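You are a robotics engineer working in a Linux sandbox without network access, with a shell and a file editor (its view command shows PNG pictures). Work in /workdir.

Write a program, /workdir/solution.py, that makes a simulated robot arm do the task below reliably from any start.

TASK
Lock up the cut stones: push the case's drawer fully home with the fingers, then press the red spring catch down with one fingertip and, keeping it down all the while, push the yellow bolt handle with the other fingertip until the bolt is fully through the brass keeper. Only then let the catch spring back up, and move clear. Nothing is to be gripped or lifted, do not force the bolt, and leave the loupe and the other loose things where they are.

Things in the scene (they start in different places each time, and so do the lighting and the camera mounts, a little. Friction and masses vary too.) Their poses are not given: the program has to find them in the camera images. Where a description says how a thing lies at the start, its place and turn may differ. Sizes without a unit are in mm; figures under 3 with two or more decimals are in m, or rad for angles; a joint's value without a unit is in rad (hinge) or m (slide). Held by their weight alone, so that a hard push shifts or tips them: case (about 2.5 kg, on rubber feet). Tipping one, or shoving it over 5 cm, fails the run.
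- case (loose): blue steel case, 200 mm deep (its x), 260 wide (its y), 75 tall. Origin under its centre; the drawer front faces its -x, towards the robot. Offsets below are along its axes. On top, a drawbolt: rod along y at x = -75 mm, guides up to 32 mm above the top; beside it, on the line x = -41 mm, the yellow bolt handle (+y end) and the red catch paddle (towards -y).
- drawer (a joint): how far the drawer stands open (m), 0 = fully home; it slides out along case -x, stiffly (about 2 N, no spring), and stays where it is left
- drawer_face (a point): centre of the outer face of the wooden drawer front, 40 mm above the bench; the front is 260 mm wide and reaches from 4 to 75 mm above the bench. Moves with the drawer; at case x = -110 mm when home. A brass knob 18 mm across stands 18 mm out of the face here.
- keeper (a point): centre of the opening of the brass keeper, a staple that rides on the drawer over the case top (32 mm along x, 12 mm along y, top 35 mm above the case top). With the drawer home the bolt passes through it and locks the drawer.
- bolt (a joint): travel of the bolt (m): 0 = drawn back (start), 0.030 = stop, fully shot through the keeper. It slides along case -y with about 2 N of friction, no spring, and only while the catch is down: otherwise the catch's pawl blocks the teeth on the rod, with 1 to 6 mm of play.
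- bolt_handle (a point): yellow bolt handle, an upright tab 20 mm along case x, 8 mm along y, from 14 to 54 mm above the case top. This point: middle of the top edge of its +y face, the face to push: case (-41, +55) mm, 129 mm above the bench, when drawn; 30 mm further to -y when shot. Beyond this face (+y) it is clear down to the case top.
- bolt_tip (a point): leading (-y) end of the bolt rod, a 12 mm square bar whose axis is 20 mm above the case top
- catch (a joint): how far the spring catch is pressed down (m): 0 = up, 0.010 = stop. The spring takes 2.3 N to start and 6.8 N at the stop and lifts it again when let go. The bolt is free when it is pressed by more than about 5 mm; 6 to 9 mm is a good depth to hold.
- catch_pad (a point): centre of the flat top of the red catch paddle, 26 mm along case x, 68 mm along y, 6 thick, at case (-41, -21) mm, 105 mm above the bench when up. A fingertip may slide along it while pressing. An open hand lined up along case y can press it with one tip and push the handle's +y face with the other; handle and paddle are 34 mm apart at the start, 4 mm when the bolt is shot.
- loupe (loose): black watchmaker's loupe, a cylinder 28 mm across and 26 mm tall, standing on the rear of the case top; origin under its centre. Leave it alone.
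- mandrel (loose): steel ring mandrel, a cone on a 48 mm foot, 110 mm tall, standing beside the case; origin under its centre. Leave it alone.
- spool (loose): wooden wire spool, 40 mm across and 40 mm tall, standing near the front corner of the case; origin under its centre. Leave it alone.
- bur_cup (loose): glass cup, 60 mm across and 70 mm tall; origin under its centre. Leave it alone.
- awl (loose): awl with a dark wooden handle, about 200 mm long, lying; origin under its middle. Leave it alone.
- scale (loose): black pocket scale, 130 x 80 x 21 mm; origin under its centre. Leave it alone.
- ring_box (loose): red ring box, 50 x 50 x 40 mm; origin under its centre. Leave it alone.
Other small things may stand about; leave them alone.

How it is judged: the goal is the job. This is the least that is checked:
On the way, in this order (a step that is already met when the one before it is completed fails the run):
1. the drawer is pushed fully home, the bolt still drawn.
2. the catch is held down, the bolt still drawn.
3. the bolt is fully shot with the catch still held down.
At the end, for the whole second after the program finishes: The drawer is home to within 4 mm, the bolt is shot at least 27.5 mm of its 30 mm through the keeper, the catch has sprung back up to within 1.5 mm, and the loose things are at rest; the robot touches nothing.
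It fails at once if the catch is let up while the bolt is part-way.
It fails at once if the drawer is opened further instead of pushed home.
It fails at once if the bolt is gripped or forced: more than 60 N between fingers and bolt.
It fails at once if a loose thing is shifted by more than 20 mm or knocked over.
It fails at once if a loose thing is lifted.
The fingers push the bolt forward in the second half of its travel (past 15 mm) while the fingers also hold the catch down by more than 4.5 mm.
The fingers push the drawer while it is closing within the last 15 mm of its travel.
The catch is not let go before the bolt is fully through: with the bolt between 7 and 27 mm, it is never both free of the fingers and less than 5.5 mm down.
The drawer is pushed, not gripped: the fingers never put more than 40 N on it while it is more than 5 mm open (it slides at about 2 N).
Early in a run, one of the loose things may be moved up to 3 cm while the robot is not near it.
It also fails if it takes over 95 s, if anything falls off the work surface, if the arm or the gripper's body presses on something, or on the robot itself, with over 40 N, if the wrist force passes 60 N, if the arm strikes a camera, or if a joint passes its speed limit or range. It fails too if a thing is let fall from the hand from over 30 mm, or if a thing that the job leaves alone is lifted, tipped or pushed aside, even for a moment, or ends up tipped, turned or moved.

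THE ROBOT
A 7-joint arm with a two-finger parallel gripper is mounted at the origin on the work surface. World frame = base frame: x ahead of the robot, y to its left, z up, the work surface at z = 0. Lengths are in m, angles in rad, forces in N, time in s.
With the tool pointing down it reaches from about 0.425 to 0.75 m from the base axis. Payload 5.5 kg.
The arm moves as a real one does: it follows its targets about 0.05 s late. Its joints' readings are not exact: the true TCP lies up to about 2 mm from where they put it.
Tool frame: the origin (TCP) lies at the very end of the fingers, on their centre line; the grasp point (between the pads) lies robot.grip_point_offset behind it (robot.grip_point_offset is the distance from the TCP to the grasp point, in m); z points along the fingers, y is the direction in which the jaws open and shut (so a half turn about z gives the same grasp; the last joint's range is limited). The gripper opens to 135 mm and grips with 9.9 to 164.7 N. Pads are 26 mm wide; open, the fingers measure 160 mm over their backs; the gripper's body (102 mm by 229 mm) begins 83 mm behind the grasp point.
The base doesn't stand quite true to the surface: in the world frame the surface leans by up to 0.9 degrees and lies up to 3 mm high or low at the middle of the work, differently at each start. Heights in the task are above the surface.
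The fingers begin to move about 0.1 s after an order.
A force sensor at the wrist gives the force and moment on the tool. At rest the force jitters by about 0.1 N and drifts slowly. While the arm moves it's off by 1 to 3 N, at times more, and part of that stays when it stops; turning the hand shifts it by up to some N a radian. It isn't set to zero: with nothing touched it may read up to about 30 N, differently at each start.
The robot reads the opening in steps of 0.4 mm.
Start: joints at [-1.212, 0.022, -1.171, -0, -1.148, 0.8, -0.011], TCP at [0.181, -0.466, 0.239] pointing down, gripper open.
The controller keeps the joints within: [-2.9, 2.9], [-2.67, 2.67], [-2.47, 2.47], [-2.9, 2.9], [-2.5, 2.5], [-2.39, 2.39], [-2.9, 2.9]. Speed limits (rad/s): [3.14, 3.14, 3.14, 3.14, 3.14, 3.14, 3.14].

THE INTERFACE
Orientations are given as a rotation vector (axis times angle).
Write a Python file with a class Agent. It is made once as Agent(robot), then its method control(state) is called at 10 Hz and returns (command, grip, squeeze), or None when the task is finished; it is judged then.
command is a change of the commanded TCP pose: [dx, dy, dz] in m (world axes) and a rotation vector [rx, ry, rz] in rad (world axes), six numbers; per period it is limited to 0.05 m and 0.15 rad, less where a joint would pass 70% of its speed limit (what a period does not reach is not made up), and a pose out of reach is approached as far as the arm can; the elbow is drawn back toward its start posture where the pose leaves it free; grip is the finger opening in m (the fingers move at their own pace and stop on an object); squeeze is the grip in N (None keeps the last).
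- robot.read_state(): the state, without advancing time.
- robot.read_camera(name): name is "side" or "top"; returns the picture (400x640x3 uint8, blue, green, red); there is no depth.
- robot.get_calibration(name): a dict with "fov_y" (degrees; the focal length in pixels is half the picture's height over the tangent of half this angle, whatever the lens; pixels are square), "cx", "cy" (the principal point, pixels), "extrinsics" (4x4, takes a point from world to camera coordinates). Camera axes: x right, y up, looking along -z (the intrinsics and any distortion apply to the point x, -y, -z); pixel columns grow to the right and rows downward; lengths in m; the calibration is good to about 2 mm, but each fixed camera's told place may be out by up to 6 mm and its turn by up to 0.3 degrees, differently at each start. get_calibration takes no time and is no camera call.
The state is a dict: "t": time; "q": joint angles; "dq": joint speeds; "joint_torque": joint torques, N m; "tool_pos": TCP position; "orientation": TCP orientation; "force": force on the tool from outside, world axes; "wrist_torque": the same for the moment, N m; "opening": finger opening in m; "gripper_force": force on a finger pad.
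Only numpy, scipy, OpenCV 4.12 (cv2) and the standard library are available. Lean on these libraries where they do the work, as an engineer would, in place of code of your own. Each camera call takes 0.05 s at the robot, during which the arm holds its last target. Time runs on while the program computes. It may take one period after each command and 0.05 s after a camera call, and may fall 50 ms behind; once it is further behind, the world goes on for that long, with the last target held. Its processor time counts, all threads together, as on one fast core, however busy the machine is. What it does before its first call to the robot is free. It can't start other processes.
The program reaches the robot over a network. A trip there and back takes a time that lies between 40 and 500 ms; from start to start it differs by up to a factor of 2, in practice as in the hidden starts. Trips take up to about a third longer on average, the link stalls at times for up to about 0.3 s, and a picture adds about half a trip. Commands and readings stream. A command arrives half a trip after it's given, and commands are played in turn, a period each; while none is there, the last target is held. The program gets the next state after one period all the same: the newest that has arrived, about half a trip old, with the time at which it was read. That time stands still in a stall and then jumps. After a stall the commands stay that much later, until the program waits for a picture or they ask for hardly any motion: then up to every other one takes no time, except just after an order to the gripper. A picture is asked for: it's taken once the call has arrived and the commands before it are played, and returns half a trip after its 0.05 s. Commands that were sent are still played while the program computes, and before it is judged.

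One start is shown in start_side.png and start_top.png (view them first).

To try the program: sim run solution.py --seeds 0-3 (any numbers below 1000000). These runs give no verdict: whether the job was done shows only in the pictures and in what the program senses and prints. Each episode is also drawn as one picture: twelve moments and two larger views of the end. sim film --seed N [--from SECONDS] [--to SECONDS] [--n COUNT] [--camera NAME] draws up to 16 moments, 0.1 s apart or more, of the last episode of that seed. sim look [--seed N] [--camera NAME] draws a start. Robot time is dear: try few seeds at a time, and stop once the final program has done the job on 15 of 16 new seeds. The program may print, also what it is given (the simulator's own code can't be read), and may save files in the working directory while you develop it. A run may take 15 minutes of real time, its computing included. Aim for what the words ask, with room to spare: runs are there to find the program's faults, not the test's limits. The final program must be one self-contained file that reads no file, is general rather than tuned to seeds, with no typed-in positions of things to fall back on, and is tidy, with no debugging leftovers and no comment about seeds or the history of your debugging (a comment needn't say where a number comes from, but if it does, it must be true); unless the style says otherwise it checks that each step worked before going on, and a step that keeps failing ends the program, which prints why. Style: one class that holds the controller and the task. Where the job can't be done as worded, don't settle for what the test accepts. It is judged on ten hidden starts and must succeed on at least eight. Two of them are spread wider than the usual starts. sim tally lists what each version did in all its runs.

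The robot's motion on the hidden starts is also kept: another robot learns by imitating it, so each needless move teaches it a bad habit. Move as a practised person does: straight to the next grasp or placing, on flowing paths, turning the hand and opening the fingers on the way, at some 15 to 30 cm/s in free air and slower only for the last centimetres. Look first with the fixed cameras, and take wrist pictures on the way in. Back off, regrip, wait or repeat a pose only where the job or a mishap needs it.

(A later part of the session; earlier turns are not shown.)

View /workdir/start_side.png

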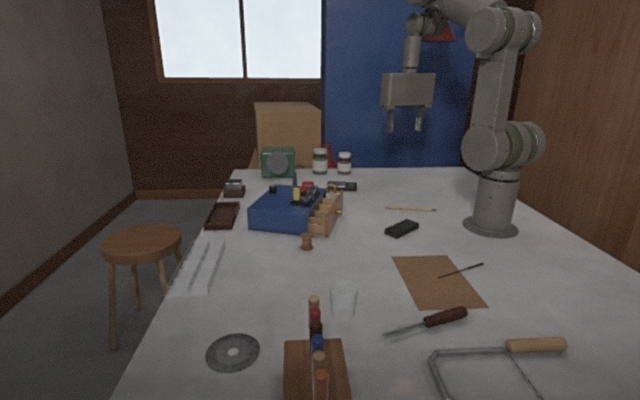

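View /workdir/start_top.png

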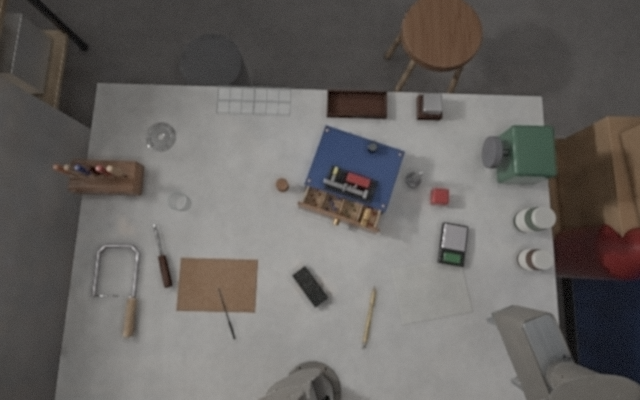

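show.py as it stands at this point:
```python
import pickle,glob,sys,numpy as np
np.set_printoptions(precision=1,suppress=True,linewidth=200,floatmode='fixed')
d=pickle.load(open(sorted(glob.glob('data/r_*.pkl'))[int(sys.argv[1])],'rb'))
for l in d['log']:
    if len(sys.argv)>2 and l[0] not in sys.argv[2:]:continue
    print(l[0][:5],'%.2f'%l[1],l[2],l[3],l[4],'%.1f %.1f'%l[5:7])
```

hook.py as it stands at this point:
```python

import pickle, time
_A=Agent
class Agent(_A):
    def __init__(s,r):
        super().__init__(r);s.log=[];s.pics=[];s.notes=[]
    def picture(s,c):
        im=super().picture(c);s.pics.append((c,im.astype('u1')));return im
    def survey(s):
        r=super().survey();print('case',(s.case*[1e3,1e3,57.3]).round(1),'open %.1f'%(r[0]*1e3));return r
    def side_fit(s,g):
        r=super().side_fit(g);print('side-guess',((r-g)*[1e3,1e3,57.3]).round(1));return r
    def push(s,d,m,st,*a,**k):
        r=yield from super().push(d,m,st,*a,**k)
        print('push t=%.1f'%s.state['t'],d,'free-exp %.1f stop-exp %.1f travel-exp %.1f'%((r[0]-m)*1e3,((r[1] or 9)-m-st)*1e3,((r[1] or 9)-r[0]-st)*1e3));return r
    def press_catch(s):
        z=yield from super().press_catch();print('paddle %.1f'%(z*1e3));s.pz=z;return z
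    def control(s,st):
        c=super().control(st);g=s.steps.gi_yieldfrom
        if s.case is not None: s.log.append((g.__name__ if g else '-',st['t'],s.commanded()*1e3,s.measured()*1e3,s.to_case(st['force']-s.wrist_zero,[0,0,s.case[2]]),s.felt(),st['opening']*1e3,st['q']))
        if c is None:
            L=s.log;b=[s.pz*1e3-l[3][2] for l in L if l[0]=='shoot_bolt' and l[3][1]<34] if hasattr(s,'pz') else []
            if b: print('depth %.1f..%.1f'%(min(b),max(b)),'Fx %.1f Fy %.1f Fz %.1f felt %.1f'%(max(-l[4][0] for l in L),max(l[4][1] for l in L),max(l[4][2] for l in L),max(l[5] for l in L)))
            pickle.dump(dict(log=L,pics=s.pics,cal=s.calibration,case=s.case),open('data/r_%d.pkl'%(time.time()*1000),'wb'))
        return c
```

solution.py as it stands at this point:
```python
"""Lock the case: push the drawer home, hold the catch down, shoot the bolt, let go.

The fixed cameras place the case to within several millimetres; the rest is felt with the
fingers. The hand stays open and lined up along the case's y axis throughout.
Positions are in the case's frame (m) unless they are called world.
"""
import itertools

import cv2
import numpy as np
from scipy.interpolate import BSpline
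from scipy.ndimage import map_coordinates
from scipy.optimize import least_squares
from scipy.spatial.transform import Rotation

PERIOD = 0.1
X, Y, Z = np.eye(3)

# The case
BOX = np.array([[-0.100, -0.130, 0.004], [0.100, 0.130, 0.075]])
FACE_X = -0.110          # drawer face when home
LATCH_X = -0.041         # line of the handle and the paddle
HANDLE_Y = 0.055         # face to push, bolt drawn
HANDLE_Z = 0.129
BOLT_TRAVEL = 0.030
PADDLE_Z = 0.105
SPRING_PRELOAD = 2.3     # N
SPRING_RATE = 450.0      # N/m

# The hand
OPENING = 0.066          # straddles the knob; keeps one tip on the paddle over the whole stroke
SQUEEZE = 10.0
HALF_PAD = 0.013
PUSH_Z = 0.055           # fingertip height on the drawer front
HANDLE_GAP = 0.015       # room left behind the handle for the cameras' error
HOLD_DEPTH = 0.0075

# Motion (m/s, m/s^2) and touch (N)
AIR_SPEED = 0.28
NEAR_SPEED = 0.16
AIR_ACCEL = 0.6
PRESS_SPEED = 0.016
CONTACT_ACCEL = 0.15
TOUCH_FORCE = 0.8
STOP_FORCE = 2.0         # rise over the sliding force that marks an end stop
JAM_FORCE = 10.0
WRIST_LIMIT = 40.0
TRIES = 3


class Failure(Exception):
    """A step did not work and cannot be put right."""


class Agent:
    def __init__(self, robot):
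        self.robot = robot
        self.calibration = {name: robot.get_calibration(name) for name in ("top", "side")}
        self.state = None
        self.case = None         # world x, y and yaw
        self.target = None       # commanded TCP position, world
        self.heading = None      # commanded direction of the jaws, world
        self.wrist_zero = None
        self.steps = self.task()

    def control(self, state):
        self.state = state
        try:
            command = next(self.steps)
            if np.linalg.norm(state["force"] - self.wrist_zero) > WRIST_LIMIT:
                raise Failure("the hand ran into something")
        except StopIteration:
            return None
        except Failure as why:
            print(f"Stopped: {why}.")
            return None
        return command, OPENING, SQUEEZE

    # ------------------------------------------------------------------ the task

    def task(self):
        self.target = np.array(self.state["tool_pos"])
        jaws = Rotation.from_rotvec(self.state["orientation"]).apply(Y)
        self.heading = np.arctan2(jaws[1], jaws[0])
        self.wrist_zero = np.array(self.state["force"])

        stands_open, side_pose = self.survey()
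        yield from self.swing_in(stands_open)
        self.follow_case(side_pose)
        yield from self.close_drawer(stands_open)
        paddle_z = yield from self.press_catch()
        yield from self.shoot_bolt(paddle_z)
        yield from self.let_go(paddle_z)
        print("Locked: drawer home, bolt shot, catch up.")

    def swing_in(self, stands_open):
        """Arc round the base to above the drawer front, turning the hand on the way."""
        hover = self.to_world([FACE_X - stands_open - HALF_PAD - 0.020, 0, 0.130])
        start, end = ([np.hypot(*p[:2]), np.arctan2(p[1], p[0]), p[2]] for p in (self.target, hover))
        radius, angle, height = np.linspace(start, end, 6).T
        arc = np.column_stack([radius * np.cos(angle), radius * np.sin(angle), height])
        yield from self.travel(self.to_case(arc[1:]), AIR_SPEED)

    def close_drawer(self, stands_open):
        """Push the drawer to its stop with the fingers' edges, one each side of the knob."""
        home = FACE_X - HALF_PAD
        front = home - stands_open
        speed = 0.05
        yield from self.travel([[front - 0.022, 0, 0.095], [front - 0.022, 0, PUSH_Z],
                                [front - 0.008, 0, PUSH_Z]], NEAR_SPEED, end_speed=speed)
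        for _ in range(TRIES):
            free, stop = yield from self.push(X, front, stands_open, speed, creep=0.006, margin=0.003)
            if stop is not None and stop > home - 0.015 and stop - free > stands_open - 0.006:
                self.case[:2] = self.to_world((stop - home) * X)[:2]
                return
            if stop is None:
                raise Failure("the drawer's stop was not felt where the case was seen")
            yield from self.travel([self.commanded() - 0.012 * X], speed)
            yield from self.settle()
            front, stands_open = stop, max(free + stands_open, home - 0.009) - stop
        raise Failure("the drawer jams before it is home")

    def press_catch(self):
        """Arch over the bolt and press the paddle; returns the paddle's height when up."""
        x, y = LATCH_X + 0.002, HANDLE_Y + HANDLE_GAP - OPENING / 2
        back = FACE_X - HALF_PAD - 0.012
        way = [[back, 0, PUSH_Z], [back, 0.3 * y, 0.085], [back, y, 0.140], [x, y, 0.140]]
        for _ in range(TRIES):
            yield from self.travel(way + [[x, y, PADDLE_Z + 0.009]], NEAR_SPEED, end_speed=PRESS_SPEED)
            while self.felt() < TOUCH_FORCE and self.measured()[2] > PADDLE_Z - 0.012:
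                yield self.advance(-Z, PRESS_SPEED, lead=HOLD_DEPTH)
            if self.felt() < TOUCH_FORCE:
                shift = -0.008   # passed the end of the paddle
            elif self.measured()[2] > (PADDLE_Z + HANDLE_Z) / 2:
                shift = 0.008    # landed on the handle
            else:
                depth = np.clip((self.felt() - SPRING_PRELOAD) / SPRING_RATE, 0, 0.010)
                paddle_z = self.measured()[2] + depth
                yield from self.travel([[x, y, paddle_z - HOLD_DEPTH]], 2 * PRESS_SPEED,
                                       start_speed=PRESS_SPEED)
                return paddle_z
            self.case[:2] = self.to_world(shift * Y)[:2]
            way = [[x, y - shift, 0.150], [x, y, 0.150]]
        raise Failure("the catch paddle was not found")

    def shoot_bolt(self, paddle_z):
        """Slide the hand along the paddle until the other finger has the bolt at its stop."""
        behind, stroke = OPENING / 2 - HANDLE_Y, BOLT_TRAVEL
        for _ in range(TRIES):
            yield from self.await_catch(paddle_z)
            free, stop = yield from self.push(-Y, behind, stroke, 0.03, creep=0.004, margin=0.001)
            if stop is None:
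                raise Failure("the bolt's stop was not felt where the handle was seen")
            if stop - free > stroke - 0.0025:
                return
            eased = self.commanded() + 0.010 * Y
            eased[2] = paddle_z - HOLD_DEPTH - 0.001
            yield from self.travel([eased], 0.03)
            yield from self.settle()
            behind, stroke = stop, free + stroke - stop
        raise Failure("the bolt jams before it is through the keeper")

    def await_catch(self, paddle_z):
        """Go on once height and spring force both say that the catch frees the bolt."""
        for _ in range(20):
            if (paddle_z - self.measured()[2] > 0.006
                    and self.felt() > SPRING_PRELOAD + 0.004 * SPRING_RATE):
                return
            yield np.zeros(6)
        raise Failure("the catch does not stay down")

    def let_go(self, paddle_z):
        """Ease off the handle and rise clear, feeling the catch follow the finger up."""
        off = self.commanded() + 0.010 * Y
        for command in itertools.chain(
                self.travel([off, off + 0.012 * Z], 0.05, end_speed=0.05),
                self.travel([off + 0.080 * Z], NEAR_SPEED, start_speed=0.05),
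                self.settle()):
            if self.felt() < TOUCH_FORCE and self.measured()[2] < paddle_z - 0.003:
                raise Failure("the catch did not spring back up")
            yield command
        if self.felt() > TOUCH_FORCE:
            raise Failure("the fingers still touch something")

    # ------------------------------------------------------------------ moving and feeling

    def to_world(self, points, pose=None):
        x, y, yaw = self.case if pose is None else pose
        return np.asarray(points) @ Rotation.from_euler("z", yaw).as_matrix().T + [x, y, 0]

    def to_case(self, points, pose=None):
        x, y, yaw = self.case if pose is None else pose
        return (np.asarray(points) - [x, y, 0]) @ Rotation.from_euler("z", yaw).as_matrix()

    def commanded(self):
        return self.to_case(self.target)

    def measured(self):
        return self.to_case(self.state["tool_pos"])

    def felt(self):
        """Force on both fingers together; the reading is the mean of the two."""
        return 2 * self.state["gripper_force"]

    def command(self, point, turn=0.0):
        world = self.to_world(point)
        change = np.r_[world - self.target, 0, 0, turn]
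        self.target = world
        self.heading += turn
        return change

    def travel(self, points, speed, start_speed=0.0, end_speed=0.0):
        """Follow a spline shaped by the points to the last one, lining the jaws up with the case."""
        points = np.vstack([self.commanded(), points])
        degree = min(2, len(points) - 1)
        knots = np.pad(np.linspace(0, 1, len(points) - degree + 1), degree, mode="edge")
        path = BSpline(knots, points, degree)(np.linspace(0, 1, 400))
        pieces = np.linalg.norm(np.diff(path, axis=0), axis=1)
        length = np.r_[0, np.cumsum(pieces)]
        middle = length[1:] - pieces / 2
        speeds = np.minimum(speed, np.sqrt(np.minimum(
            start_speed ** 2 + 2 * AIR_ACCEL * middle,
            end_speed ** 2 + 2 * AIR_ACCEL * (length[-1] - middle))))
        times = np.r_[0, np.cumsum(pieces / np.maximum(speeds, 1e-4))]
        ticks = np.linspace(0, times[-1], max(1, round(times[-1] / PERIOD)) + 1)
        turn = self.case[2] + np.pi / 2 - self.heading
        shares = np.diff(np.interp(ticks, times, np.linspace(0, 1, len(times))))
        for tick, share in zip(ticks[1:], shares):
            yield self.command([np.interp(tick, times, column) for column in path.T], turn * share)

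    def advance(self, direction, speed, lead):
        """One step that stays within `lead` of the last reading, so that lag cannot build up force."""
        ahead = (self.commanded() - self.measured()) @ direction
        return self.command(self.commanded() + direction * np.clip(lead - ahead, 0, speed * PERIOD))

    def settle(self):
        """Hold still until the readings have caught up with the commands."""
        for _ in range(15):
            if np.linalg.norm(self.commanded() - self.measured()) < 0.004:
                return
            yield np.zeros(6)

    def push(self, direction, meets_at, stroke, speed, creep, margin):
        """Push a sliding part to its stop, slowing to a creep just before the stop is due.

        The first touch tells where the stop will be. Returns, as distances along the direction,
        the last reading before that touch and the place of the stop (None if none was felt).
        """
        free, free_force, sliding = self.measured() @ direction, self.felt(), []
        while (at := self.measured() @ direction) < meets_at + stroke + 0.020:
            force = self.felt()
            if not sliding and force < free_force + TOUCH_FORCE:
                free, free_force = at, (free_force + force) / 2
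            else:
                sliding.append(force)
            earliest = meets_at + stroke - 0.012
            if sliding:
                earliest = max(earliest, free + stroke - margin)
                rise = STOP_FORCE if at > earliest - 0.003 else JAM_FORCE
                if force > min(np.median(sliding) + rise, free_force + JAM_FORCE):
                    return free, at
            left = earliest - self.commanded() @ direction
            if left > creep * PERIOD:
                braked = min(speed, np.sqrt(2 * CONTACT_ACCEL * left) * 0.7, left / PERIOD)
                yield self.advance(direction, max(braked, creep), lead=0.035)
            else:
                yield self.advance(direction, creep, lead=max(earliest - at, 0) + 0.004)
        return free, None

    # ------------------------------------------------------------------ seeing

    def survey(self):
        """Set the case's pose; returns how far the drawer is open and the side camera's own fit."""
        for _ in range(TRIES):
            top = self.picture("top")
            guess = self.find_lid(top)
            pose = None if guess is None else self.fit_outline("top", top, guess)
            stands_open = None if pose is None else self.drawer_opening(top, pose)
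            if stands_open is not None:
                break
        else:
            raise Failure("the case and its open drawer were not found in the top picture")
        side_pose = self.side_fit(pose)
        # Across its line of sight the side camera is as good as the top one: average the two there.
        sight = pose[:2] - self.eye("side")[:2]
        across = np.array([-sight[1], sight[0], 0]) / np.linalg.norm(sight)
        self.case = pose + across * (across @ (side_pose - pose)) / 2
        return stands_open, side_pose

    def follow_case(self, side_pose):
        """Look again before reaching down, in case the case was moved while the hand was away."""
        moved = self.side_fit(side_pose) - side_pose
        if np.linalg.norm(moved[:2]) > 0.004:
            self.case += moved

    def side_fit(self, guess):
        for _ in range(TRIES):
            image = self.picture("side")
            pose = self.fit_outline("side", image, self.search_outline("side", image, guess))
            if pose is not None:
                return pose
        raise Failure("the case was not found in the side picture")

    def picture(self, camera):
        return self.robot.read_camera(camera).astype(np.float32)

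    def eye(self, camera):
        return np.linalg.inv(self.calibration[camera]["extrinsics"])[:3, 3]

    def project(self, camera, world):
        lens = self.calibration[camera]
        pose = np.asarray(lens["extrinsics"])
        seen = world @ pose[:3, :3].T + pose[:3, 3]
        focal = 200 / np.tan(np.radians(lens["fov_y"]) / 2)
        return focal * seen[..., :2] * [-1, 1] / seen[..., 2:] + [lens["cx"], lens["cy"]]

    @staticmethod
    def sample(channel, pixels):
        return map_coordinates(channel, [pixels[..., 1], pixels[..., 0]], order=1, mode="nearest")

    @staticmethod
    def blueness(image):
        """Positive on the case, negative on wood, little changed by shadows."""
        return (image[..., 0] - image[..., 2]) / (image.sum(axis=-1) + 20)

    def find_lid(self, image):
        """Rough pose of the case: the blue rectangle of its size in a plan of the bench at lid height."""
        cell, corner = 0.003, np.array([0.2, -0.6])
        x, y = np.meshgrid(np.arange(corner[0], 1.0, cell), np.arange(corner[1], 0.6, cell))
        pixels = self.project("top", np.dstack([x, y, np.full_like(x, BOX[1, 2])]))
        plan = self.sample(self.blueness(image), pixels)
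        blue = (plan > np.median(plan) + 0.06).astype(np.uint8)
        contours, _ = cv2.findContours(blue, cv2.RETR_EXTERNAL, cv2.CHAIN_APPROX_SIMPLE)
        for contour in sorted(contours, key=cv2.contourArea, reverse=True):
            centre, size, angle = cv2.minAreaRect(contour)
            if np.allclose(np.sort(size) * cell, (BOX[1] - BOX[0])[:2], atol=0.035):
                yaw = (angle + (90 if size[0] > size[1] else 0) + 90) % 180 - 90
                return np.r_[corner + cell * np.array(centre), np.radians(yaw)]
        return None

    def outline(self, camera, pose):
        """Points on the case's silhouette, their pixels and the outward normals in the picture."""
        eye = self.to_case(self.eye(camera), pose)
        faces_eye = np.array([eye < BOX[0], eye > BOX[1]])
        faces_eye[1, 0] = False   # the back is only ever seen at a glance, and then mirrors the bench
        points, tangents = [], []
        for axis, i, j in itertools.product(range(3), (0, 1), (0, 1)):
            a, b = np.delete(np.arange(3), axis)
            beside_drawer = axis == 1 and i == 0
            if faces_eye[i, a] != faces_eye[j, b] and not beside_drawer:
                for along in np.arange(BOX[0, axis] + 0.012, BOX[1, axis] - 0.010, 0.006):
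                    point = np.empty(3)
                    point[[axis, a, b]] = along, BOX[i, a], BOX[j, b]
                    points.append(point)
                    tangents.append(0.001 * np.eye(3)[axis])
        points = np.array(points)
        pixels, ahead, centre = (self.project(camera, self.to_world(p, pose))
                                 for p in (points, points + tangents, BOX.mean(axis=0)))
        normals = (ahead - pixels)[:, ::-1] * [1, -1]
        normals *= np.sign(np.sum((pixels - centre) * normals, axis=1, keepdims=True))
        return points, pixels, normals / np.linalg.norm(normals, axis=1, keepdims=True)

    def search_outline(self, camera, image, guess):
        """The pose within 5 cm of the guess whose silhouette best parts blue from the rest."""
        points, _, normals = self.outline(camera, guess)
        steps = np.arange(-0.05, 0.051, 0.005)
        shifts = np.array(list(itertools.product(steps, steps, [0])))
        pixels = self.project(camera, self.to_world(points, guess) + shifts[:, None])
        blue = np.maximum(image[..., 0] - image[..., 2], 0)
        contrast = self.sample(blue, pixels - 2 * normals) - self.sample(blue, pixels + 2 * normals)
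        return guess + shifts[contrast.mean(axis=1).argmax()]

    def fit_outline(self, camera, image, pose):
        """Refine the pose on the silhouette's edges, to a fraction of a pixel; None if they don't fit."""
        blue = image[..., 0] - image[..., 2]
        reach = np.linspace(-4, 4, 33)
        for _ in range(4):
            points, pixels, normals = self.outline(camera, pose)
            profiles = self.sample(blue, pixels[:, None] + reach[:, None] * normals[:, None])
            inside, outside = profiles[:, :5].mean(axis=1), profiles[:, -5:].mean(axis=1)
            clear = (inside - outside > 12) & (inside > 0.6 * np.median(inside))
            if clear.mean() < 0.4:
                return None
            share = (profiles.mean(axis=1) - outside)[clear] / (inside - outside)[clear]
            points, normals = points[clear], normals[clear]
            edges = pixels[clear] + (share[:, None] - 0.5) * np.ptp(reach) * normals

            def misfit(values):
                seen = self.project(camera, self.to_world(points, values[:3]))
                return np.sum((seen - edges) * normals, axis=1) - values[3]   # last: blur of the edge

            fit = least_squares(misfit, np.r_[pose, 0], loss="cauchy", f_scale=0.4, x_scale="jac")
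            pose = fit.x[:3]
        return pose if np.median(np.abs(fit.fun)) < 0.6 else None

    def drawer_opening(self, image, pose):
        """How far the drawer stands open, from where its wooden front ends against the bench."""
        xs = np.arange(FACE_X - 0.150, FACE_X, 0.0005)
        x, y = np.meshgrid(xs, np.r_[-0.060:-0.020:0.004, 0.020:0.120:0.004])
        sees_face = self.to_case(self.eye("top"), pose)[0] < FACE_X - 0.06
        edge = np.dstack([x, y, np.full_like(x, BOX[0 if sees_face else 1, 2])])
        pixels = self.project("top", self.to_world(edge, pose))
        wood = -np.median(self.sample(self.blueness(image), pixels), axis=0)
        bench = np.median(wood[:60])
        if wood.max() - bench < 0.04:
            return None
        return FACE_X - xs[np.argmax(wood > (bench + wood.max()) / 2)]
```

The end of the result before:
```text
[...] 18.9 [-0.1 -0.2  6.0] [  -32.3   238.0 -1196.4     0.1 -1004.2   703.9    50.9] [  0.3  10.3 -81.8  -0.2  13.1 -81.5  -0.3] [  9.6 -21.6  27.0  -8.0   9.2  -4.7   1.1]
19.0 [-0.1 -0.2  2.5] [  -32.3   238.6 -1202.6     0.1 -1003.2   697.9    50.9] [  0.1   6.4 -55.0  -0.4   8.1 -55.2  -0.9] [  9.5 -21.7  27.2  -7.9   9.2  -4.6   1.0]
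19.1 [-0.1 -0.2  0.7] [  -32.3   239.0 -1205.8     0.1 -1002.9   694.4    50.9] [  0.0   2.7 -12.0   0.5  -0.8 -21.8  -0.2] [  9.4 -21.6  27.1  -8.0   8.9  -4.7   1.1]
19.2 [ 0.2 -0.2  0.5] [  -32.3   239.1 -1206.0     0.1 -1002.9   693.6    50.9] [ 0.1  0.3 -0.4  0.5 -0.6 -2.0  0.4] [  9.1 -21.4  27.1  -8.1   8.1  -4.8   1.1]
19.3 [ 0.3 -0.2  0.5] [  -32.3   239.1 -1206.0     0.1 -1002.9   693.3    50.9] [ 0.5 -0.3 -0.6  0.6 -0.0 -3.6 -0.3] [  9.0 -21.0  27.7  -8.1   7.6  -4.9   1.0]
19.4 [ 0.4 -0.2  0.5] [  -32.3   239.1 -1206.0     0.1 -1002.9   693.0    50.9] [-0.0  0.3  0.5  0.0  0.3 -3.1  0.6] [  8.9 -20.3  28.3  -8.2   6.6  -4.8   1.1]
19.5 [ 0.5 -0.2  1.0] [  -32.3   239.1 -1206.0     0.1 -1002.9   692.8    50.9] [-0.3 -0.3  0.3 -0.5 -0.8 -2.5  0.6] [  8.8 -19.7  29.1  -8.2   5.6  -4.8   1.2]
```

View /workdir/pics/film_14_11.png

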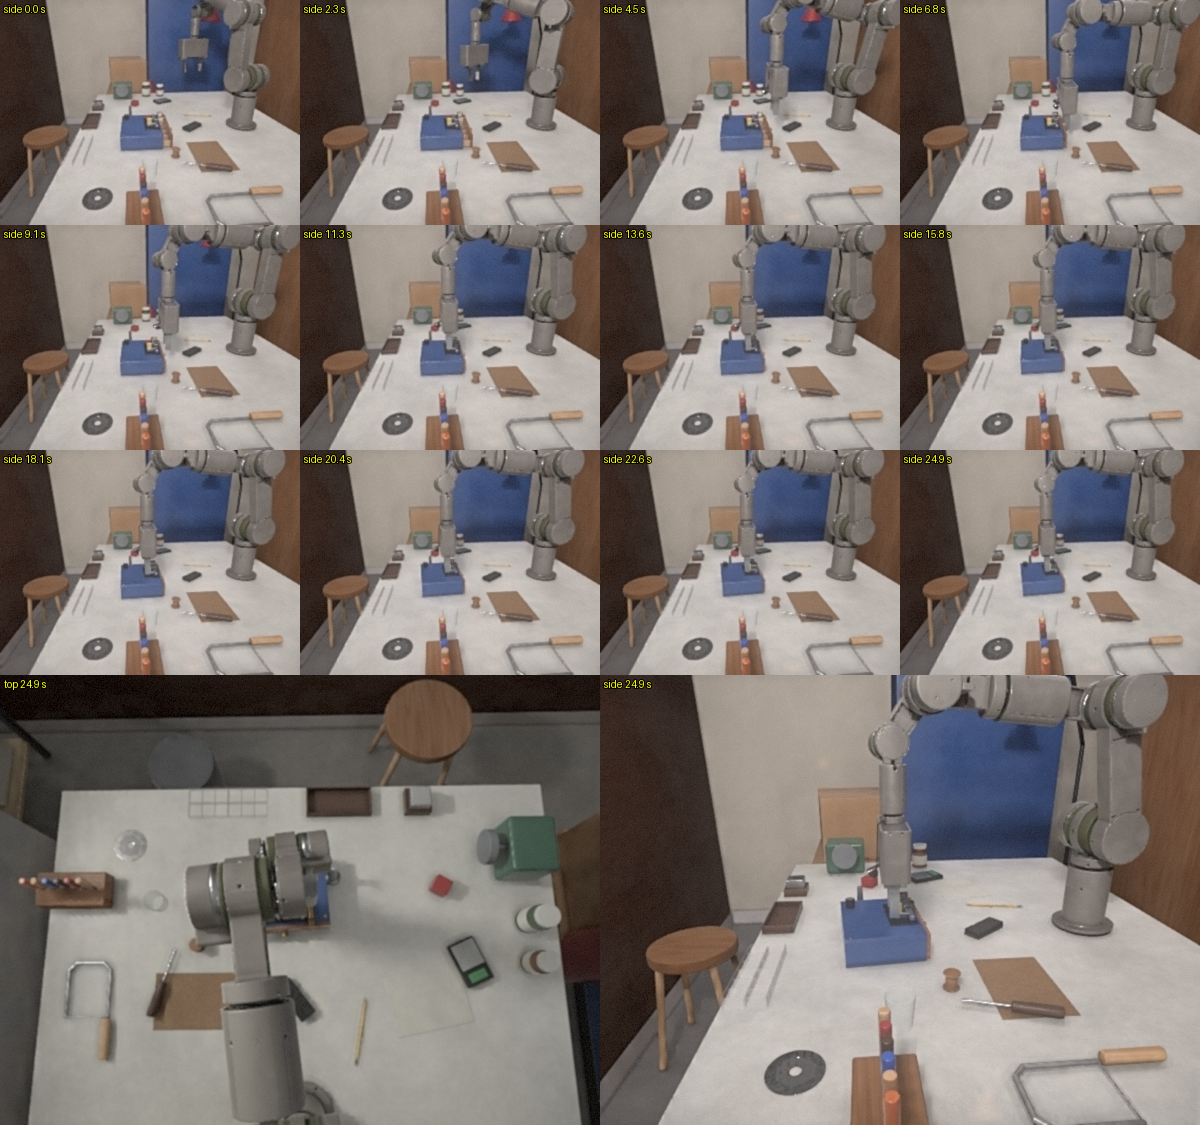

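```bash
cd /workdir; python3 - <<'E'
s=open('solution.py').read()
a=s.index('    def swing_in');b=s.index('    # ------------------------------------------------------------------ seeing')
s=s[:a]+'''    def swing_in(self, stands_open):
        """Arc round the base to above the drawer front, turning the hand on the way."""
        hover = self.to_world([HOME_X - stands_open - STANDOFF, LANE_Y, 0.125])
        start, end = ([np.hypot(*p[:2]), np.arctan2(p[1], p[0]), p[2]] for p in (self.target, hover))
        radius, angle, height = np.linspace(start, end, 6).T
        arc = np.column_stack([radius * np.cos(angle), radius * np.sin(angle), height])
        yield from self.travel(self.to_case(arc[1:]), AIR_SPEED)

    def close_drawer(self, stands_open):
        """Push the drawer to its stop with the fingers' edges, one each side of the knob."""
        front = HOME_X - stands_open
        yield from self.travel([[front - STANDOFF, LANE_Y, 0.080], [front - STANDOFF, LANE_Y, PUSH_Z],
                                [front - 0.008, LANE_Y, PUSH_Z]], NEAR_SPEED, end_speed=DRAWER_SPEED)
        for _ in range(TRIES):
            free, stop = yield from self.push(
                lambda: (self.commanded()[0], self.measured()[0]),
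                lambda step: self.command(self.commanded() + step * X),
                front, stands_open, DRAWER_SPEED, doubt=0.008)
            if stop is None:
                raise Failure("the drawer's stop was not felt where the case was seen")
            if stop > HOME_X - 0.015 and stop - free > stands_open - 0.005:
                self.case[:2] = self.to_world((stop - HOME_X) * X)[:2]
                return
            yield from self.travel([[stop - 0.008, LANE_Y, PUSH_Z]], DRAWER_SPEED)
            yield from self.wait_until(lambda: self.felt() < TOUCH_FORCE, "the drawer holds the fingers")
            front, stands_open = stop, max(free + stands_open, HOME_X - 0.010) - stop
        raise Failure("the drawer jams before it is home")

    def press_catch(self):
        """Arch over the bolt and hold the paddle down; returns the paddle's height when up."""
        spot = np.array([LATCH_X + 0.003, LANE_Y, 0])
        x = spot[0] - (self.swung(spot, SWING) - spot)[0] / 2
        back = HOME_X - 0.014
        way = [[back, LANE_Y, PUSH_Z], [back, LANE_Y, 0.075], [back, LANE_Y, 0.140], [x, LANE_Y, 0.140]]
        highest = PADDLE_Z + 0.006
        for _ in range(TRIES):
            yield from self.travel(way + [[x, LANE_Y, highest]], NEAR_SPEED, end_speed=PRESS_SPEED)
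            free = self.measured()[2]
            while self.felt() < TOUCH_FORCE and free > PADDLE_Z - 0.012:
                free = self.measured()[2]
                floor = min(free, highest) - HOLD_DEPTH
                step = np.clip(self.commanded()[2] - floor, 0, PRESS_SPEED * PERIOD)
                yield self.command(self.commanded() - step * Z)
            if self.felt() < TOUCH_FORCE:
                shift = 0.010    # one finger passed the far end of the paddle
            elif self.measured()[2] > (PADDLE_Z + HANDLE_Z) / 2:
                shift = 0.008    # the other landed on the handle
            else:
                depth = max(self.felt() - SPRING_PRELOAD, 0) / SPRING_RATE
                paddle_z = min(self.measured()[2] + depth, free)
                yield from self.hold_catch(paddle_z)
                return paddle_z
            self.case[:2] = self.to_world(shift * Y)[:2]
            way = [[x, LANE_Y - shift, 0.150], [x, LANE_Y, 0.150]]
        raise Failure("the catch paddle was not found")

    def hold_catch(self, paddle_z):
        """Press on until height and spring force both say that the catch frees the bolt."""
        for extra in 0.001 * np.arange(TRIES):
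            step = max(self.commanded()[2] - (paddle_z - HOLD_DEPTH - extra), 0)
            yield self.command(self.commanded() - step * Z)
            for _ in range(10):
                if (paddle_z - self.measured()[2] > 0.0062
                        and self.felt() > SPRING_PRELOAD + 0.004 * SPRING_RATE):
                    return
                yield np.zeros(6)
        raise Failure("the catch does not go down")

    def shoot_bolt(self):
        """Narrow the jaws: one tip slides along the paddle, the other drives the bolt to its stop.

        The arm's pitch joints stick when they reverse, which would spoil the catch's depth, so
        they stay still. Only the base turns a little, to keep the paddle finger off the handle.
        """
        swing_left = SWING

        def finger():
            return (-self.commanded()[1] - self.opening / 2,
                    -self.measured()[1] - self.state["opening"] / 2)

        def advance(step):
            nonlocal swing_left
            swing = min(swing_left, 0.7 * step)
            swing_left -= swing
            self.opening -= 2 * (step - swing)
            if self.opening < HANDLE_THICKNESS:
                raise Failure("the jaws have no room left to drive the bolt")
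            return self.command(self.swung(self.commanded(), swing))

        behind, stroke = -HANDLE_Y, BOLT_TRAVEL
        for _ in range(TRIES):
            held = self.felt()
            free, stop = yield from self.push(finger, advance, behind, stroke, BOLT_SPEED, doubt=0.014)
            if stop is None:
                raise Failure("the bolt's stop was not felt where the handle was seen")
            if stop - free > stroke - 0.002:
                return
            self.opening = self.state["opening"] + 0.008
            yield self.command(self.commanded() - 0.0007 * Z)
            yield from self.wait_until(lambda: self.felt() < held + TOUCH_FORCE,
                                       "the finger does not come off the handle")
            behind, stroke = stop, free + stroke - stop
        raise Failure("the bolt jams before it is through the keeper")

    def let_go(self, paddle_z):
        """Ease off the handle and rise clear, feeling the catch follow the finger up."""
        self.opening = self.state["opening"] + 0.014
        yield np.zeros(6)
        clear_z = HANDLE_Z + 0.050
        for command in itertools.chain(
                self.travel([np.r_[self.commanded()[:2], clear_z]], NEAR_SPEED),
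                self.wait_until(lambda: self.measured()[2] > clear_z - 0.030 and self.felt() < TOUCH_FORCE,
                                "the hand did not come clear")):
            if self.felt() < TOUCH_FORCE and self.measured()[2] < paddle_z - 0.003:
                raise Failure("the catch did not spring back up")
            yield command

    # ------------------------------------------------------------------ moving and feeling

    def to_world(self, points, pose=None):
        x, y, yaw = self.case if pose is None else pose
        return np.asarray(points) @ Rotation.from_euler("z", yaw).as_matrix().T + [x, y, 0]

    def to_case(self, points, pose=None):
        x, y, yaw = self.case if pose is None else pose
        return (np.asarray(points) - [x, y, 0]) @ Rotation.from_euler("z", yaw).as_matrix()

    def swung(self, point, distance):
        """The point carried that far to the right round the base axis."""
        world = self.to_world(point)
        return self.to_case(Rotation.from_euler("z", -distance / np.hypot(*world[:2])).apply(world))

    def commanded(self):
        return self.to_case(self.target)

    def measured(self):
        return self.to_case(self.state["tool_pos"])

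    def felt(self):
        """Force on both fingers together; the reading is the mean of the two."""
        return 2 * self.state["gripper_force"]

    def command(self, point, turn=0.0):
        world = self.to_world(point)
        change = np.r_[world - self.target, 0, 0, turn]
        self.target = world
        self.heading += turn
        return change

    def travel(self, points, speed, end_speed=0.0):
        """Follow a spline shaped by the points to the last one, lining the jaws up with the case."""
        points = np.vstack([self.commanded(), points])
        degree = min(2, len(points) - 1)
        knots = np.pad(np.linspace(0, 1, len(points) - degree + 1), degree, mode="edge")
        progress = np.linspace(0, 1, 200)
        path = BSpline(knots, points, degree)(progress)
        pieces = np.diff(path, axis=0)
        sizes = np.linalg.norm(pieces, axis=1) + 1e-9
        bends = np.linalg.norm(np.gradient(pieces / sizes[:, None], axis=0), axis=1) / sizes
        along = np.cumsum(sizes) - sizes / 2
        # Squared speed: limited at the ends and in bends, and by the acceleration away from those.
        limits = np.r_[0, np.minimum(speed ** 2, AIR_ACCEL / (bends + 1e-9)), end_speed ** 2]
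        apart = np.abs(along[:, None] - np.r_[0, along, sizes.sum()])
        times = np.r_[0, np.cumsum(sizes / np.sqrt(np.min(limits + 2 * AIR_ACCEL * apart, axis=1)))]
        ticks = np.linspace(0, times[-1], max(1, round(times[-1] / PERIOD)) + 1)
        turn = self.case[2] + np.pi / 2 - self.heading
        for tick, share in zip(ticks[1:], np.diff(np.interp(ticks, times, progress))):
            yield self.command([np.interp(tick, times, column) for column in path.T], turn * share)

    def wait_until(self, condition, complaint):
        for _ in range(20):
            if condition():
                return
            yield np.zeros(6)
        raise Failure(complaint)

    def push(self, position, advance, meets_at, stroke, speed, doubt):
        """Push a sliding part to its stop, slowing to a creep just before the stop is due.

        position() gives the finger's commanded and measured distance along the push, advance(step)
        the command that moves it on. The part is expected at meets_at, give or take doubt; the first
        touch tells better. Where the stop may be, the command leads the late readings only a little.
        Returns the last reading before the touch and the place of the stop (None if none was felt).
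        """
        free, free_force, sliding = position()[1], self.felt(), []
        deadline = self.state["t"] + PUSH_TIMEOUT
        while self.state["t"] < deadline:
            (sent, at), force = position(), self.felt()
            if not sliding and force < free_force + TOUCH_FORCE:
                free, free_force = at, (free_force + force) / 2
            else:
                sliding.append(force)
            earliest = max(meets_at - doubt, free) + stroke
            if sliding:
                due = at > earliest - 0.006
                if force > free_force + JAM_FORCE or (due and force > np.median(sliding) + STOP_FORCE):
                    return free, at
            if at > (free + stroke + 0.015 if sliding else meets_at + 0.020):
                break
            left = earliest - sent
            pace = np.clip(left / BRAKING_TIME, CREEP_SPEED, speed)
            yield advance(np.clip(max(earliest, at) + CREEP_LEAD - sent, 0, pace * PERIOD))
        return free, None

'''+s[b:]
a=s.index('# The case');b=s.index('class Failure')
s=s[:a]+'''# The case
BOX = np.array([[-0.100, -0.130, 0.004], [0.100, 0.130, 0.075]])
FACE_X = -0.110          # drawer face when home
LATCH_X = -0.041         # line of the handle and the paddle
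HANDLE_Y = 0.055         # face to push, bolt drawn
HANDLE_Z = 0.129
HANDLE_THICKNESS = 0.008
BOLT_TRAVEL = 0.030
PADDLE_Z = 0.105
SPRING_PRELOAD = 2.3     # N
SPRING_RATE = 450.0      # N/m

# The hand
OPENING = 0.104          # one tip over the paddle's far half, the other behind the handle
SQUEEZE = 10.0           # N; limits the push on the bolt
HANDLE_GAP = 0.015       # room left behind the handle for the cameras' error
LANE_Y = HANDLE_Y + HANDLE_GAP - OPENING / 2
HOME_X = FACE_X - 0.013  # TCP with the pads' edges on the closed drawer
STANDOFF = 0.024
PUSH_Z = 0.055
HOLD_DEPTH = 0.0075
SWING = 0.015            # the base's share of the push on the bolt

# Motion (m, s)
AIR_SPEED = 0.28
NEAR_SPEED = 0.16
AIR_ACCEL = 0.6
DRAWER_SPEED = 0.045
PRESS_SPEED = 0.016
BOLT_SPEED = 0.030
CREEP_SPEED = 0.006
CREEP_LEAD = 0.0035
BRAKING_TIME = 0.2
PUSH_TIMEOUT = 12.0

# Touch (N)
TOUCH_FORCE = 0.8
STOP_FORCE = 1.8         # rise over the sliding force that marks an end stop
JAM_FORCE = 8.0
WRIST_LIMIT = 40.0
TRIES = 3


'''+s[b:]
s=s.replace("self.shoot_bolt(paddle_z)","self.shoot_bolt()").replace("return command, OPENING, SQUEEZE","return command, self.opening, SQUEEZE").replace("        self.wrist_zero = None\n","        self.opening = OPENING   # commanded\n        self.wrist_zero = None\n")
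open('solution.py','w').write(s)
h=open('hook.py').read()
h=h.replace("def push(s,d,m,st","def push(s,d,ad,m,st").replace("push(d,m,st","push(d,ad,m,st").replace("s.state['t'],d,","s.state['t'],").replace(" and l[3][1]<34","")
h=h.replace("'Fx %.1f","'opening %.1f'%min(l[6] for l in L),'Fx %.1f")
open('hook.py','w').write(h)
E
cat solution.py hook.py > dev.py; sim run dev.py --seeds 11; python3 show.py -1 | tail -n +26
```

```text
seed 11: ran (16.26 s)
  peaks (forces smoothed over 0.04 s; joint_speed as a share of its limit): {'wrist_N': 15.75, 'joint_speed': 0.2}
  printed:
    side-guess [13.2  3.2 -0.2]
    case [ 6.015e+02  1.035e+02 -2.000e-01] open 31.5
    side-guess [ 0.1  0.1 -0. ]
    push t=8.0 free-exp -8.2 stop-exp 0.2 travel-exp 8.4
    paddle 101.6
    push t=13.6 free-exp -4.0 stop-exp -2.5 travel-exp 1.4
    Locked: drawer home, bolt shot, catch up.
    depth 6.8..7.6 opening 48.3 Fx 10.2 Fy 11.7 Fz 10.0 felt 21.1
seed 11 drawn, picture: /workdir/pics/film_15_11.png
1 run
swing 3.44 [-171.3  -15.2  130.8] [-153.1 -145.6  154.4] [ 1.7 -0.4  0.6] 0.0 104.1
swing 3.53 [-174.8    1.4  127.9] [-154.6 -120.5  150.2] [ 0.8 -1.6  1.6] 0.0 104.1
swing 3.64 [-177.2   12.4  126.0] [-157.8  -90.8  145.1] [0.6 0.8 0.7] 0.0 104.1
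swing 3.74 [-178.5   18.0  125.0] [-161.8  -63.7  140.4] [-0.2  0.4  0.4] 0.0 104.1
close 3.84 [-178.5   18.0  121.1] [-166.8  -37.4  135.8] [ 0.9  0.5 -0.5] 0.0 104.1
close 4.51 [-178.5   18.0  111.8] [-178.5   17.7  126.7] [0.2 0.0 0.3] 0.0 104.1
close 4.61 [-178.5   18.0   97.3] [-178.3   17.8  126.7] [0.3 0.0 0.3] 0.0 104.1
close 4.71 [-178.5   18.0   81.8] [-178.2   17.8  126.6] [ 0.4 -0.1  0.3] 0.0 104.1
close 4.81 [-178.5   18.0   68.3] [-178.2   17.8  126.1] [0.4 0.2 1.1] 0.0 104.1
close 4.91 [-176.4   18.0   60.1] [-178.0   17.8  121.4] [-0.0  0.2  1.4] 0.0 104.1
close 5.01 [-169.6   18.0   55.8] [-178.2   17.8  110.8] [ 0.0 -0.7  1.4] 0.0 104.1
close 5.11 [-162.5   18.0   55.0] [-178.3   17.8   95.7] [-0.5  0.2  1.0] 0.0 104.1
close 5.20 [-158.0   18.0   55.0] [-178.5   17.7   81.3] [ 0.4  0.2 -0.4] 0.0 104.1
close 5.31 [-153.5   18.0   55.0] [-178.5   17.7   67.1] [-0.7 -0.0 -0.9] 0.0 104.1
close 5.40 [-149.0   18.0   55.0] [-176.4   18.3   60.0] [-0.5 -0.1  1.0] 0.0 104.1
close 5.51 [-144.5   18.0   55.0] [-172.3   18.5   52.5] [-0.7  0.1 -1.8] 0.0 104.1
close 5.61 [-140.0   18.0   55.0] [-162.7   19.1   52.2] [ 0.5 -0.1  0.2] 0.0 104.1
close 5.71 [-135.5   18.0   55.0] [-156.4   19.1   53.5] [-0.6  1.2 -1.2] 1.6 104.1
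close 5.81 [-133.2   18.0   55.0] [-153.3   18.4   54.1] [-2.5  0.9 -1.8] 2.6 104.1
close 5.91 [-132.1   18.0   55.0] [-148.5   18.1   54.6] [-1.9  1.2 -1.8] 2.6 104.1
close 6.01 [-131.5   18.0   55.0] [-143.8   17.9   55.0] [-2.1  1.1 -2.0] 2.5 104.1
close 6.11 [-130.9   18.0   55.0] [-139.2   17.8   55.3] [-2.9  1.1 -1.8] 2.5 104.1
close 6.21 [-130.3   18.0   55.0] [-134.9   17.7   55.4] [-1.6  0.8 -1.5] 2.2 104.1
close 6.31 [-129.7   18.0   55.0] [-132.7   17.7   55.5] [-1.9  0.7 -1.6] 2.0 104.1
close 6.41 [-129.1   18.0   55.0] [-131.8   17.7   55.5] [-1.8  0.7 -1.6] 2.0 104.1
close 6.51 [-128.5   18.0   55.0] [-131.3   17.7   55.5] [-2.1  0.8 -1.8] 2.1 104.1
close 6.60 [-127.9   18.0   55.0] [-130.8   17.7   55.5] [-2.1  0.7 -1.6] 2.1 104.1
close 6.71 [-127.3   18.0   55.0] [-130.2   17.7   55.5] [-1.8  0.7 -2.1] 2.1 104.1
close 6.81 [-126.7   18.0   55.0] [-129.6   17.7   55.5] [-2.0  0.8 -2.0] 2.1 104.1
close 6.91 [-126.1   18.0   55.0] [-129.0   17.7   55.6] [-1.6  0.6 -1.9] 2.1 104.1
close 7.01 [-125.5   18.0   55.0] [-128.3   17.7   55.6] [-2.0  0.6 -1.9] 2.1 104.1
close 7.11 [-124.9   18.0   55.0] [-127.7   17.7   55.6] [-2.1  0.6 -1.7] 2.1 104.1
close 7.21 [-124.3   18.0   55.0] [-127.1   17.7   55.6] [-2.2  0.5 -1.5] 2.1 104.1
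close 7.31 [-123.7   18.0   55.0] [-126.5   17.7   55.6] [-2.1  0.5 -1.4] 2.1 104.1
close 7.41 [-123.1   18.0   55.0] [-125.9   17.7   55.6] [-2.0  0.3 -1.5] 2.1 104.1
close 7.51 [-122.5   18.0   55.0] [-125.3   17.7   55.6] [-2.0  0.3 -1.3] 2.1 104.1
close 7.61 [-121.9   18.0   55.0] [-124.7   17.7   55.6] [-2.0  0.0 -1.5] 2.1 104.1
close 7.71 [-121.3   18.0   55.0] [-124.1   17.7   55.6] [-1.8  0.1 -1.1] 2.1 104.1
close 7.81 [-120.7   18.0   55.0] [-123.5   17.7   55.6] [-1.6 -0.1 -1.2] 2.1 104.1
close 7.91 [-120.1   18.0   55.0] [-122.9   17.7   55.6] [-1.9 -0.2 -1.3] 2.1 104.1
press 8.01 [-124.2   18.0   55.2] [-123.0   17.7   55.5] [-4.2  0.9  0.7] 4.4 104.1
press 8.11 [-132.8   18.0   57.5] [-122.9   17.7   55.5] [-6.1  1.5  2.5] 6.5 104.1
press 8.20 [-136.8   18.0   63.0] [-122.9   17.6   55.5] [-7.6  2.0  4.0] 8.1 104.1
press 8.31 [-137.0   18.0   73.2] [-122.9   17.6   55.6] [-9.4  2.4  5.8] 10.0 104.1
press 8.40 [-137.0   18.0   88.5] [-122.8   17.6   55.6] [-10.2   2.7   6.2] 10.7 104.1
press 8.51 [-137.0   18.0  104.5] [-123.3   17.3   56.0] [ 2.0 -1.1 -1.1] 0.0 104.1
press 8.61 [-135.2   18.0  118.9] [-129.4   16.2   59.0] [-0.6 -0.5 -0.4] 0.0 104.1
press 8.71 [-128.3   18.0  129.1] [-134.2   16.0   64.4] [1.1 0.3 2.0] 0.0 104.1
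press 8.81 [-115.8   18.0  136.2] [-135.6   16.4   71.3] [ 0.1 -0.3 -1.6] 0.0 104.1
press 8.91 [-100.1   18.0  139.4] [-136.7   16.7   87.2] [ 0.0 -0.5 -0.0] 0.0 104.1
press 9.00 [-84.1  18.0 139.9] [-136.5   17.2  103.2] [ 0.3 -0.2  0.9] 0.0 104.1
press 9.11 [-68.2  18.0 138.4] [-134.0   17.8  120.3] [-1.4 -1.1 -0.8] 0.0 104.1
press 9.21 [-53.2  18.0 133.6] [-127.8   19.3  133.7] [ 0.3 -0.0  2.1] 0.0 104.1
press 9.31 [-43.7  18.0 125.5] [-117.3   20.0  141.0] [-1.0  0.5  1.4] 0.0 104.1
press 9.41 [-39.9  18.0 115.9] [-101.4   20.5  144.4] [0.2 0.4 0.8] 0.0 104.1
press 9.51 [-39.5  18.0 111.0] [-85.5  20.6 144.9] [0.6 0.0 0.1] 0.0 104.1
press 9.61 [-39.5  18.0 109.4] [-69.6  20.8 143.3] [0.3 0.1 1.0] 0.0 104.1
press 9.71 [-39.5  18.0 107.8] [-54.9  20.9 138.4] [1.3 0.1 0.8] 0.0 104.1
press 9.81 [-39.5  18.0 106.2] [-45.6  20.6 129.8] [ 2.1 -0.4  1.0] 0.0 104.1
press 9.91 [-39.5  18.0 104.6] [-42.7  19.4 121.6] [ 0.4 -0.3 -0.1] 0.0 104.1
press 10.01 [-39.5  18.0 103.5] [-39.8  19.0 116.4] [ 0.6  0.4 -0.3] 0.0 104.1
press 10.11 [-39.5  18.0 103.5] [-39.5  18.4 113.0] [0.5 0.4 0.5] 0.0 104.1
press 10.21 [-39.5  18.0 102.7] [-39.5  18.0 110.2] [ 0.8 -0.5  0.5] 0.0 104.1
press 10.31 [-39.5  18.0 101.1] [-39.5  17.8 107.7] [ 0.7 -0.1  0.6] 0.0 104.1
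press 10.41 [-39.5  18.0  99.5] [-39.5  17.7 105.6] [ 0.4  0.2 -0.1] 0.0 104.1
press 10.51 [-39.5  18.0  97.9] [-39.5  17.7 104.3] [ 0.6  0.4 -0.1] 0.0 104.1
press 10.61 [-39.5  18.0  96.6] [-39.4  17.7 104.1] [0.3 0.3 0.3] 0.0 104.1
press 10.71 [-39.5  18.0  95.8] [-39.4  17.7 103.3] [0.5 0.1 0.3] 0.0 104.1
press 10.81 [-39.5  18.0  94.1] [-39.6  17.6 101.6] [ 0.7 -0.4  1.9] 2.0 104.1
press 10.91 [-39.5  18.0  94.1] [-39.6  17.6 100.1] [-0.3 -0.6  2.7] 2.7 104.1
press 11.01 [-39.5  18.0  94.1] [-39.5  17.6  98.5] [-0.6 -1.1  3.5] 3.4 104.1
press 11.10 [-39.5  18.0  94.1] [-39.5  17.6  97.3] [-0.8 -1.3  4.1] 3.9 104.1
press 11.21 [-39.5  18.0  94.1] [-39.5  17.6  96.4] [-0.9 -1.5  4.8] 4.3 104.1
shoot 11.31 [-39.1  15.9  94.1] [-39.5  17.6  94.8] [-0.7 -1.7  4.8] 5.0 104.1
shoot 11.41 [-38.6  13.9  94.1] [-39.5  17.6  94.7] [-0.9 -1.7  5.4] 5.1 104.1
shoot 11.51 [-38.2  11.8  94.1] [-39.5  17.6  94.7] [-0.8 -1.7  5.4] 5.1 104.1
shoot 11.61 [-37.8   9.8  94.1] [-39.5  17.6  94.7] [-0.9 -1.7  5.4] 5.1 104.1
shoot 11.71 [-37.4   7.7  94.1] [-39.5  17.5  94.7] [-1.0  0.9  5.3] 5.0 104.1
shoot 11.81 [-36.9   5.7  94.1] [-39.1  16.0  94.7] [-1.3  4.0  5.7] 5.0 102.9
shoot 11.91 [-36.5   3.6  94.1] [-38.7  14.0  94.7] [-1.6  3.9  5.3] 5.0 101.0
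shoot 12.01 [-36.5   3.3  94.1] [-38.0  12.0  94.7] [-1.6  4.1  5.7] 5.0 99.2
shoot 12.10 [-36.5   3.3  94.1] [-37.6  10.2  94.7] [-1.4  4.4  5.5] 5.0 97.6
shoot 12.21 [-36.5   3.3  94.1] [-37.3   8.1  94.6] [-3.2  6.3  5.6] 7.3 95.8
shoot 12.31 [-36.5   3.3  94.1] [-36.9   6.2  94.6] [-3.2  6.1  4.9] 7.3 93.9
shoot 12.41 [-36.5   3.3  94.1] [-36.5   4.3  94.6] [-3.1  5.6  5.3] 7.2 92.0
shoot 12.51 [-36.5   3.3  94.1] [-36.4   3.5  94.7] [-2.0 -2.1  5.0] 7.3 88.6
shoot 12.61 [-36.5   3.3  94.1] [-36.3   3.1  94.6] [-1.7 -1.9  5.2] 7.3 82.9
shoot 12.71 [-36.5   3.3  94.1] [-36.2   2.9  94.7] [-1.4 -1.8  5.3] 7.3 77.3
shoot 12.81 [-36.5   3.3  94.1] [-36.0   2.9  94.6] [-2.1 -1.7  4.9] 7.3 71.3
shoot 12.91 [-36.5   3.3  94.1] [-35.7   3.0  94.5] [-1.0 -1.9  6.8] 7.4 65.2
shoot 13.00 [-36.5   3.3  94.1] [-35.5   3.0  94.2] [-0.7 -1.9  6.9] 7.5 59.9
shoot 13.11 [-36.5   3.3  94.1] [-35.4   3.0  94.1] [-0.4 -1.9  7.2] 7.4 55.4
shoot 13.21 [-36.5   3.3  94.1] [-35.4   3.0  94.1] [-0.4 -1.9  6.9] 7.3 53.5
shoot 13.31 [-36.5   3.3  94.1] [-35.4   3.0  94.1] [-0.4 -1.9  7.1] 7.3 52.0
shoot 13.40 [-36.5   3.3  94.1] [-35.4   3.0  94.0] [-0.4 -1.9  6.9] 7.3 50.9
shoot 13.51 [-36.5   3.3  94.1] [-35.4   3.1  94.0] [-0.8 -1.8  7.0] 7.3 49.8
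let_g 13.60 [-36.5   3.3  94.1] [-35.3   3.2  94.0] [-2.4  7.5  9.3] 16.9 48.6
let_g 13.71 [-36.5   3.3  97.6] [-35.3   3.3  94.0] [-3.1 11.7  9.9] 21.1 48.3
let_g 13.81 [-36.5   3.3 106.7] [-35.3   3.3  94.0] [-3.1 11.7  9.8] 21.1 48.3
let_g 13.91 [-36.5   3.3 121.1] [-35.3   3.3  94.0] [-3.0 11.6 10.0] 21.1 48.3
let_g 14.01 [-36.5   3.3 136.6] [-35.3   3.3  94.0] [-3.0 11.7 10.0] 21.1 48.3
let_g 14.11 [-36.5   3.3 152.0] [-35.3   3.2  94.0] [-0.4  5.1  5.4] 5.3 52.4
let_g 14.20 [-36.5   3.3 166.4] [-35.0   3.2  94.5] [-3.0  3.8  3.0] 5.0 61.1
let_g 14.31 [-36.5   3.3 175.5] [-34.4   3.3 102.8] [ 1.0  0.5 -1.5] 0.0 62.6
let_g 14.41 [-36.5   3.3 179.0] [-35.9   3.0 116.5] [-0.2 -0.0 -0.2] 0.0 62.6
let_g 14.51 [-36.5   3.3 179.0] [-36.2   2.9 133.3] [ 0.5 -0.7  0.1] 0.0 62.6
- 14.61 [-36.5   3.3 179.0] [-35.8   3.0 150.5] [0.6 1.0 0.6] 0.0 62.6
```

View /workdir/pics/film_15_11.png

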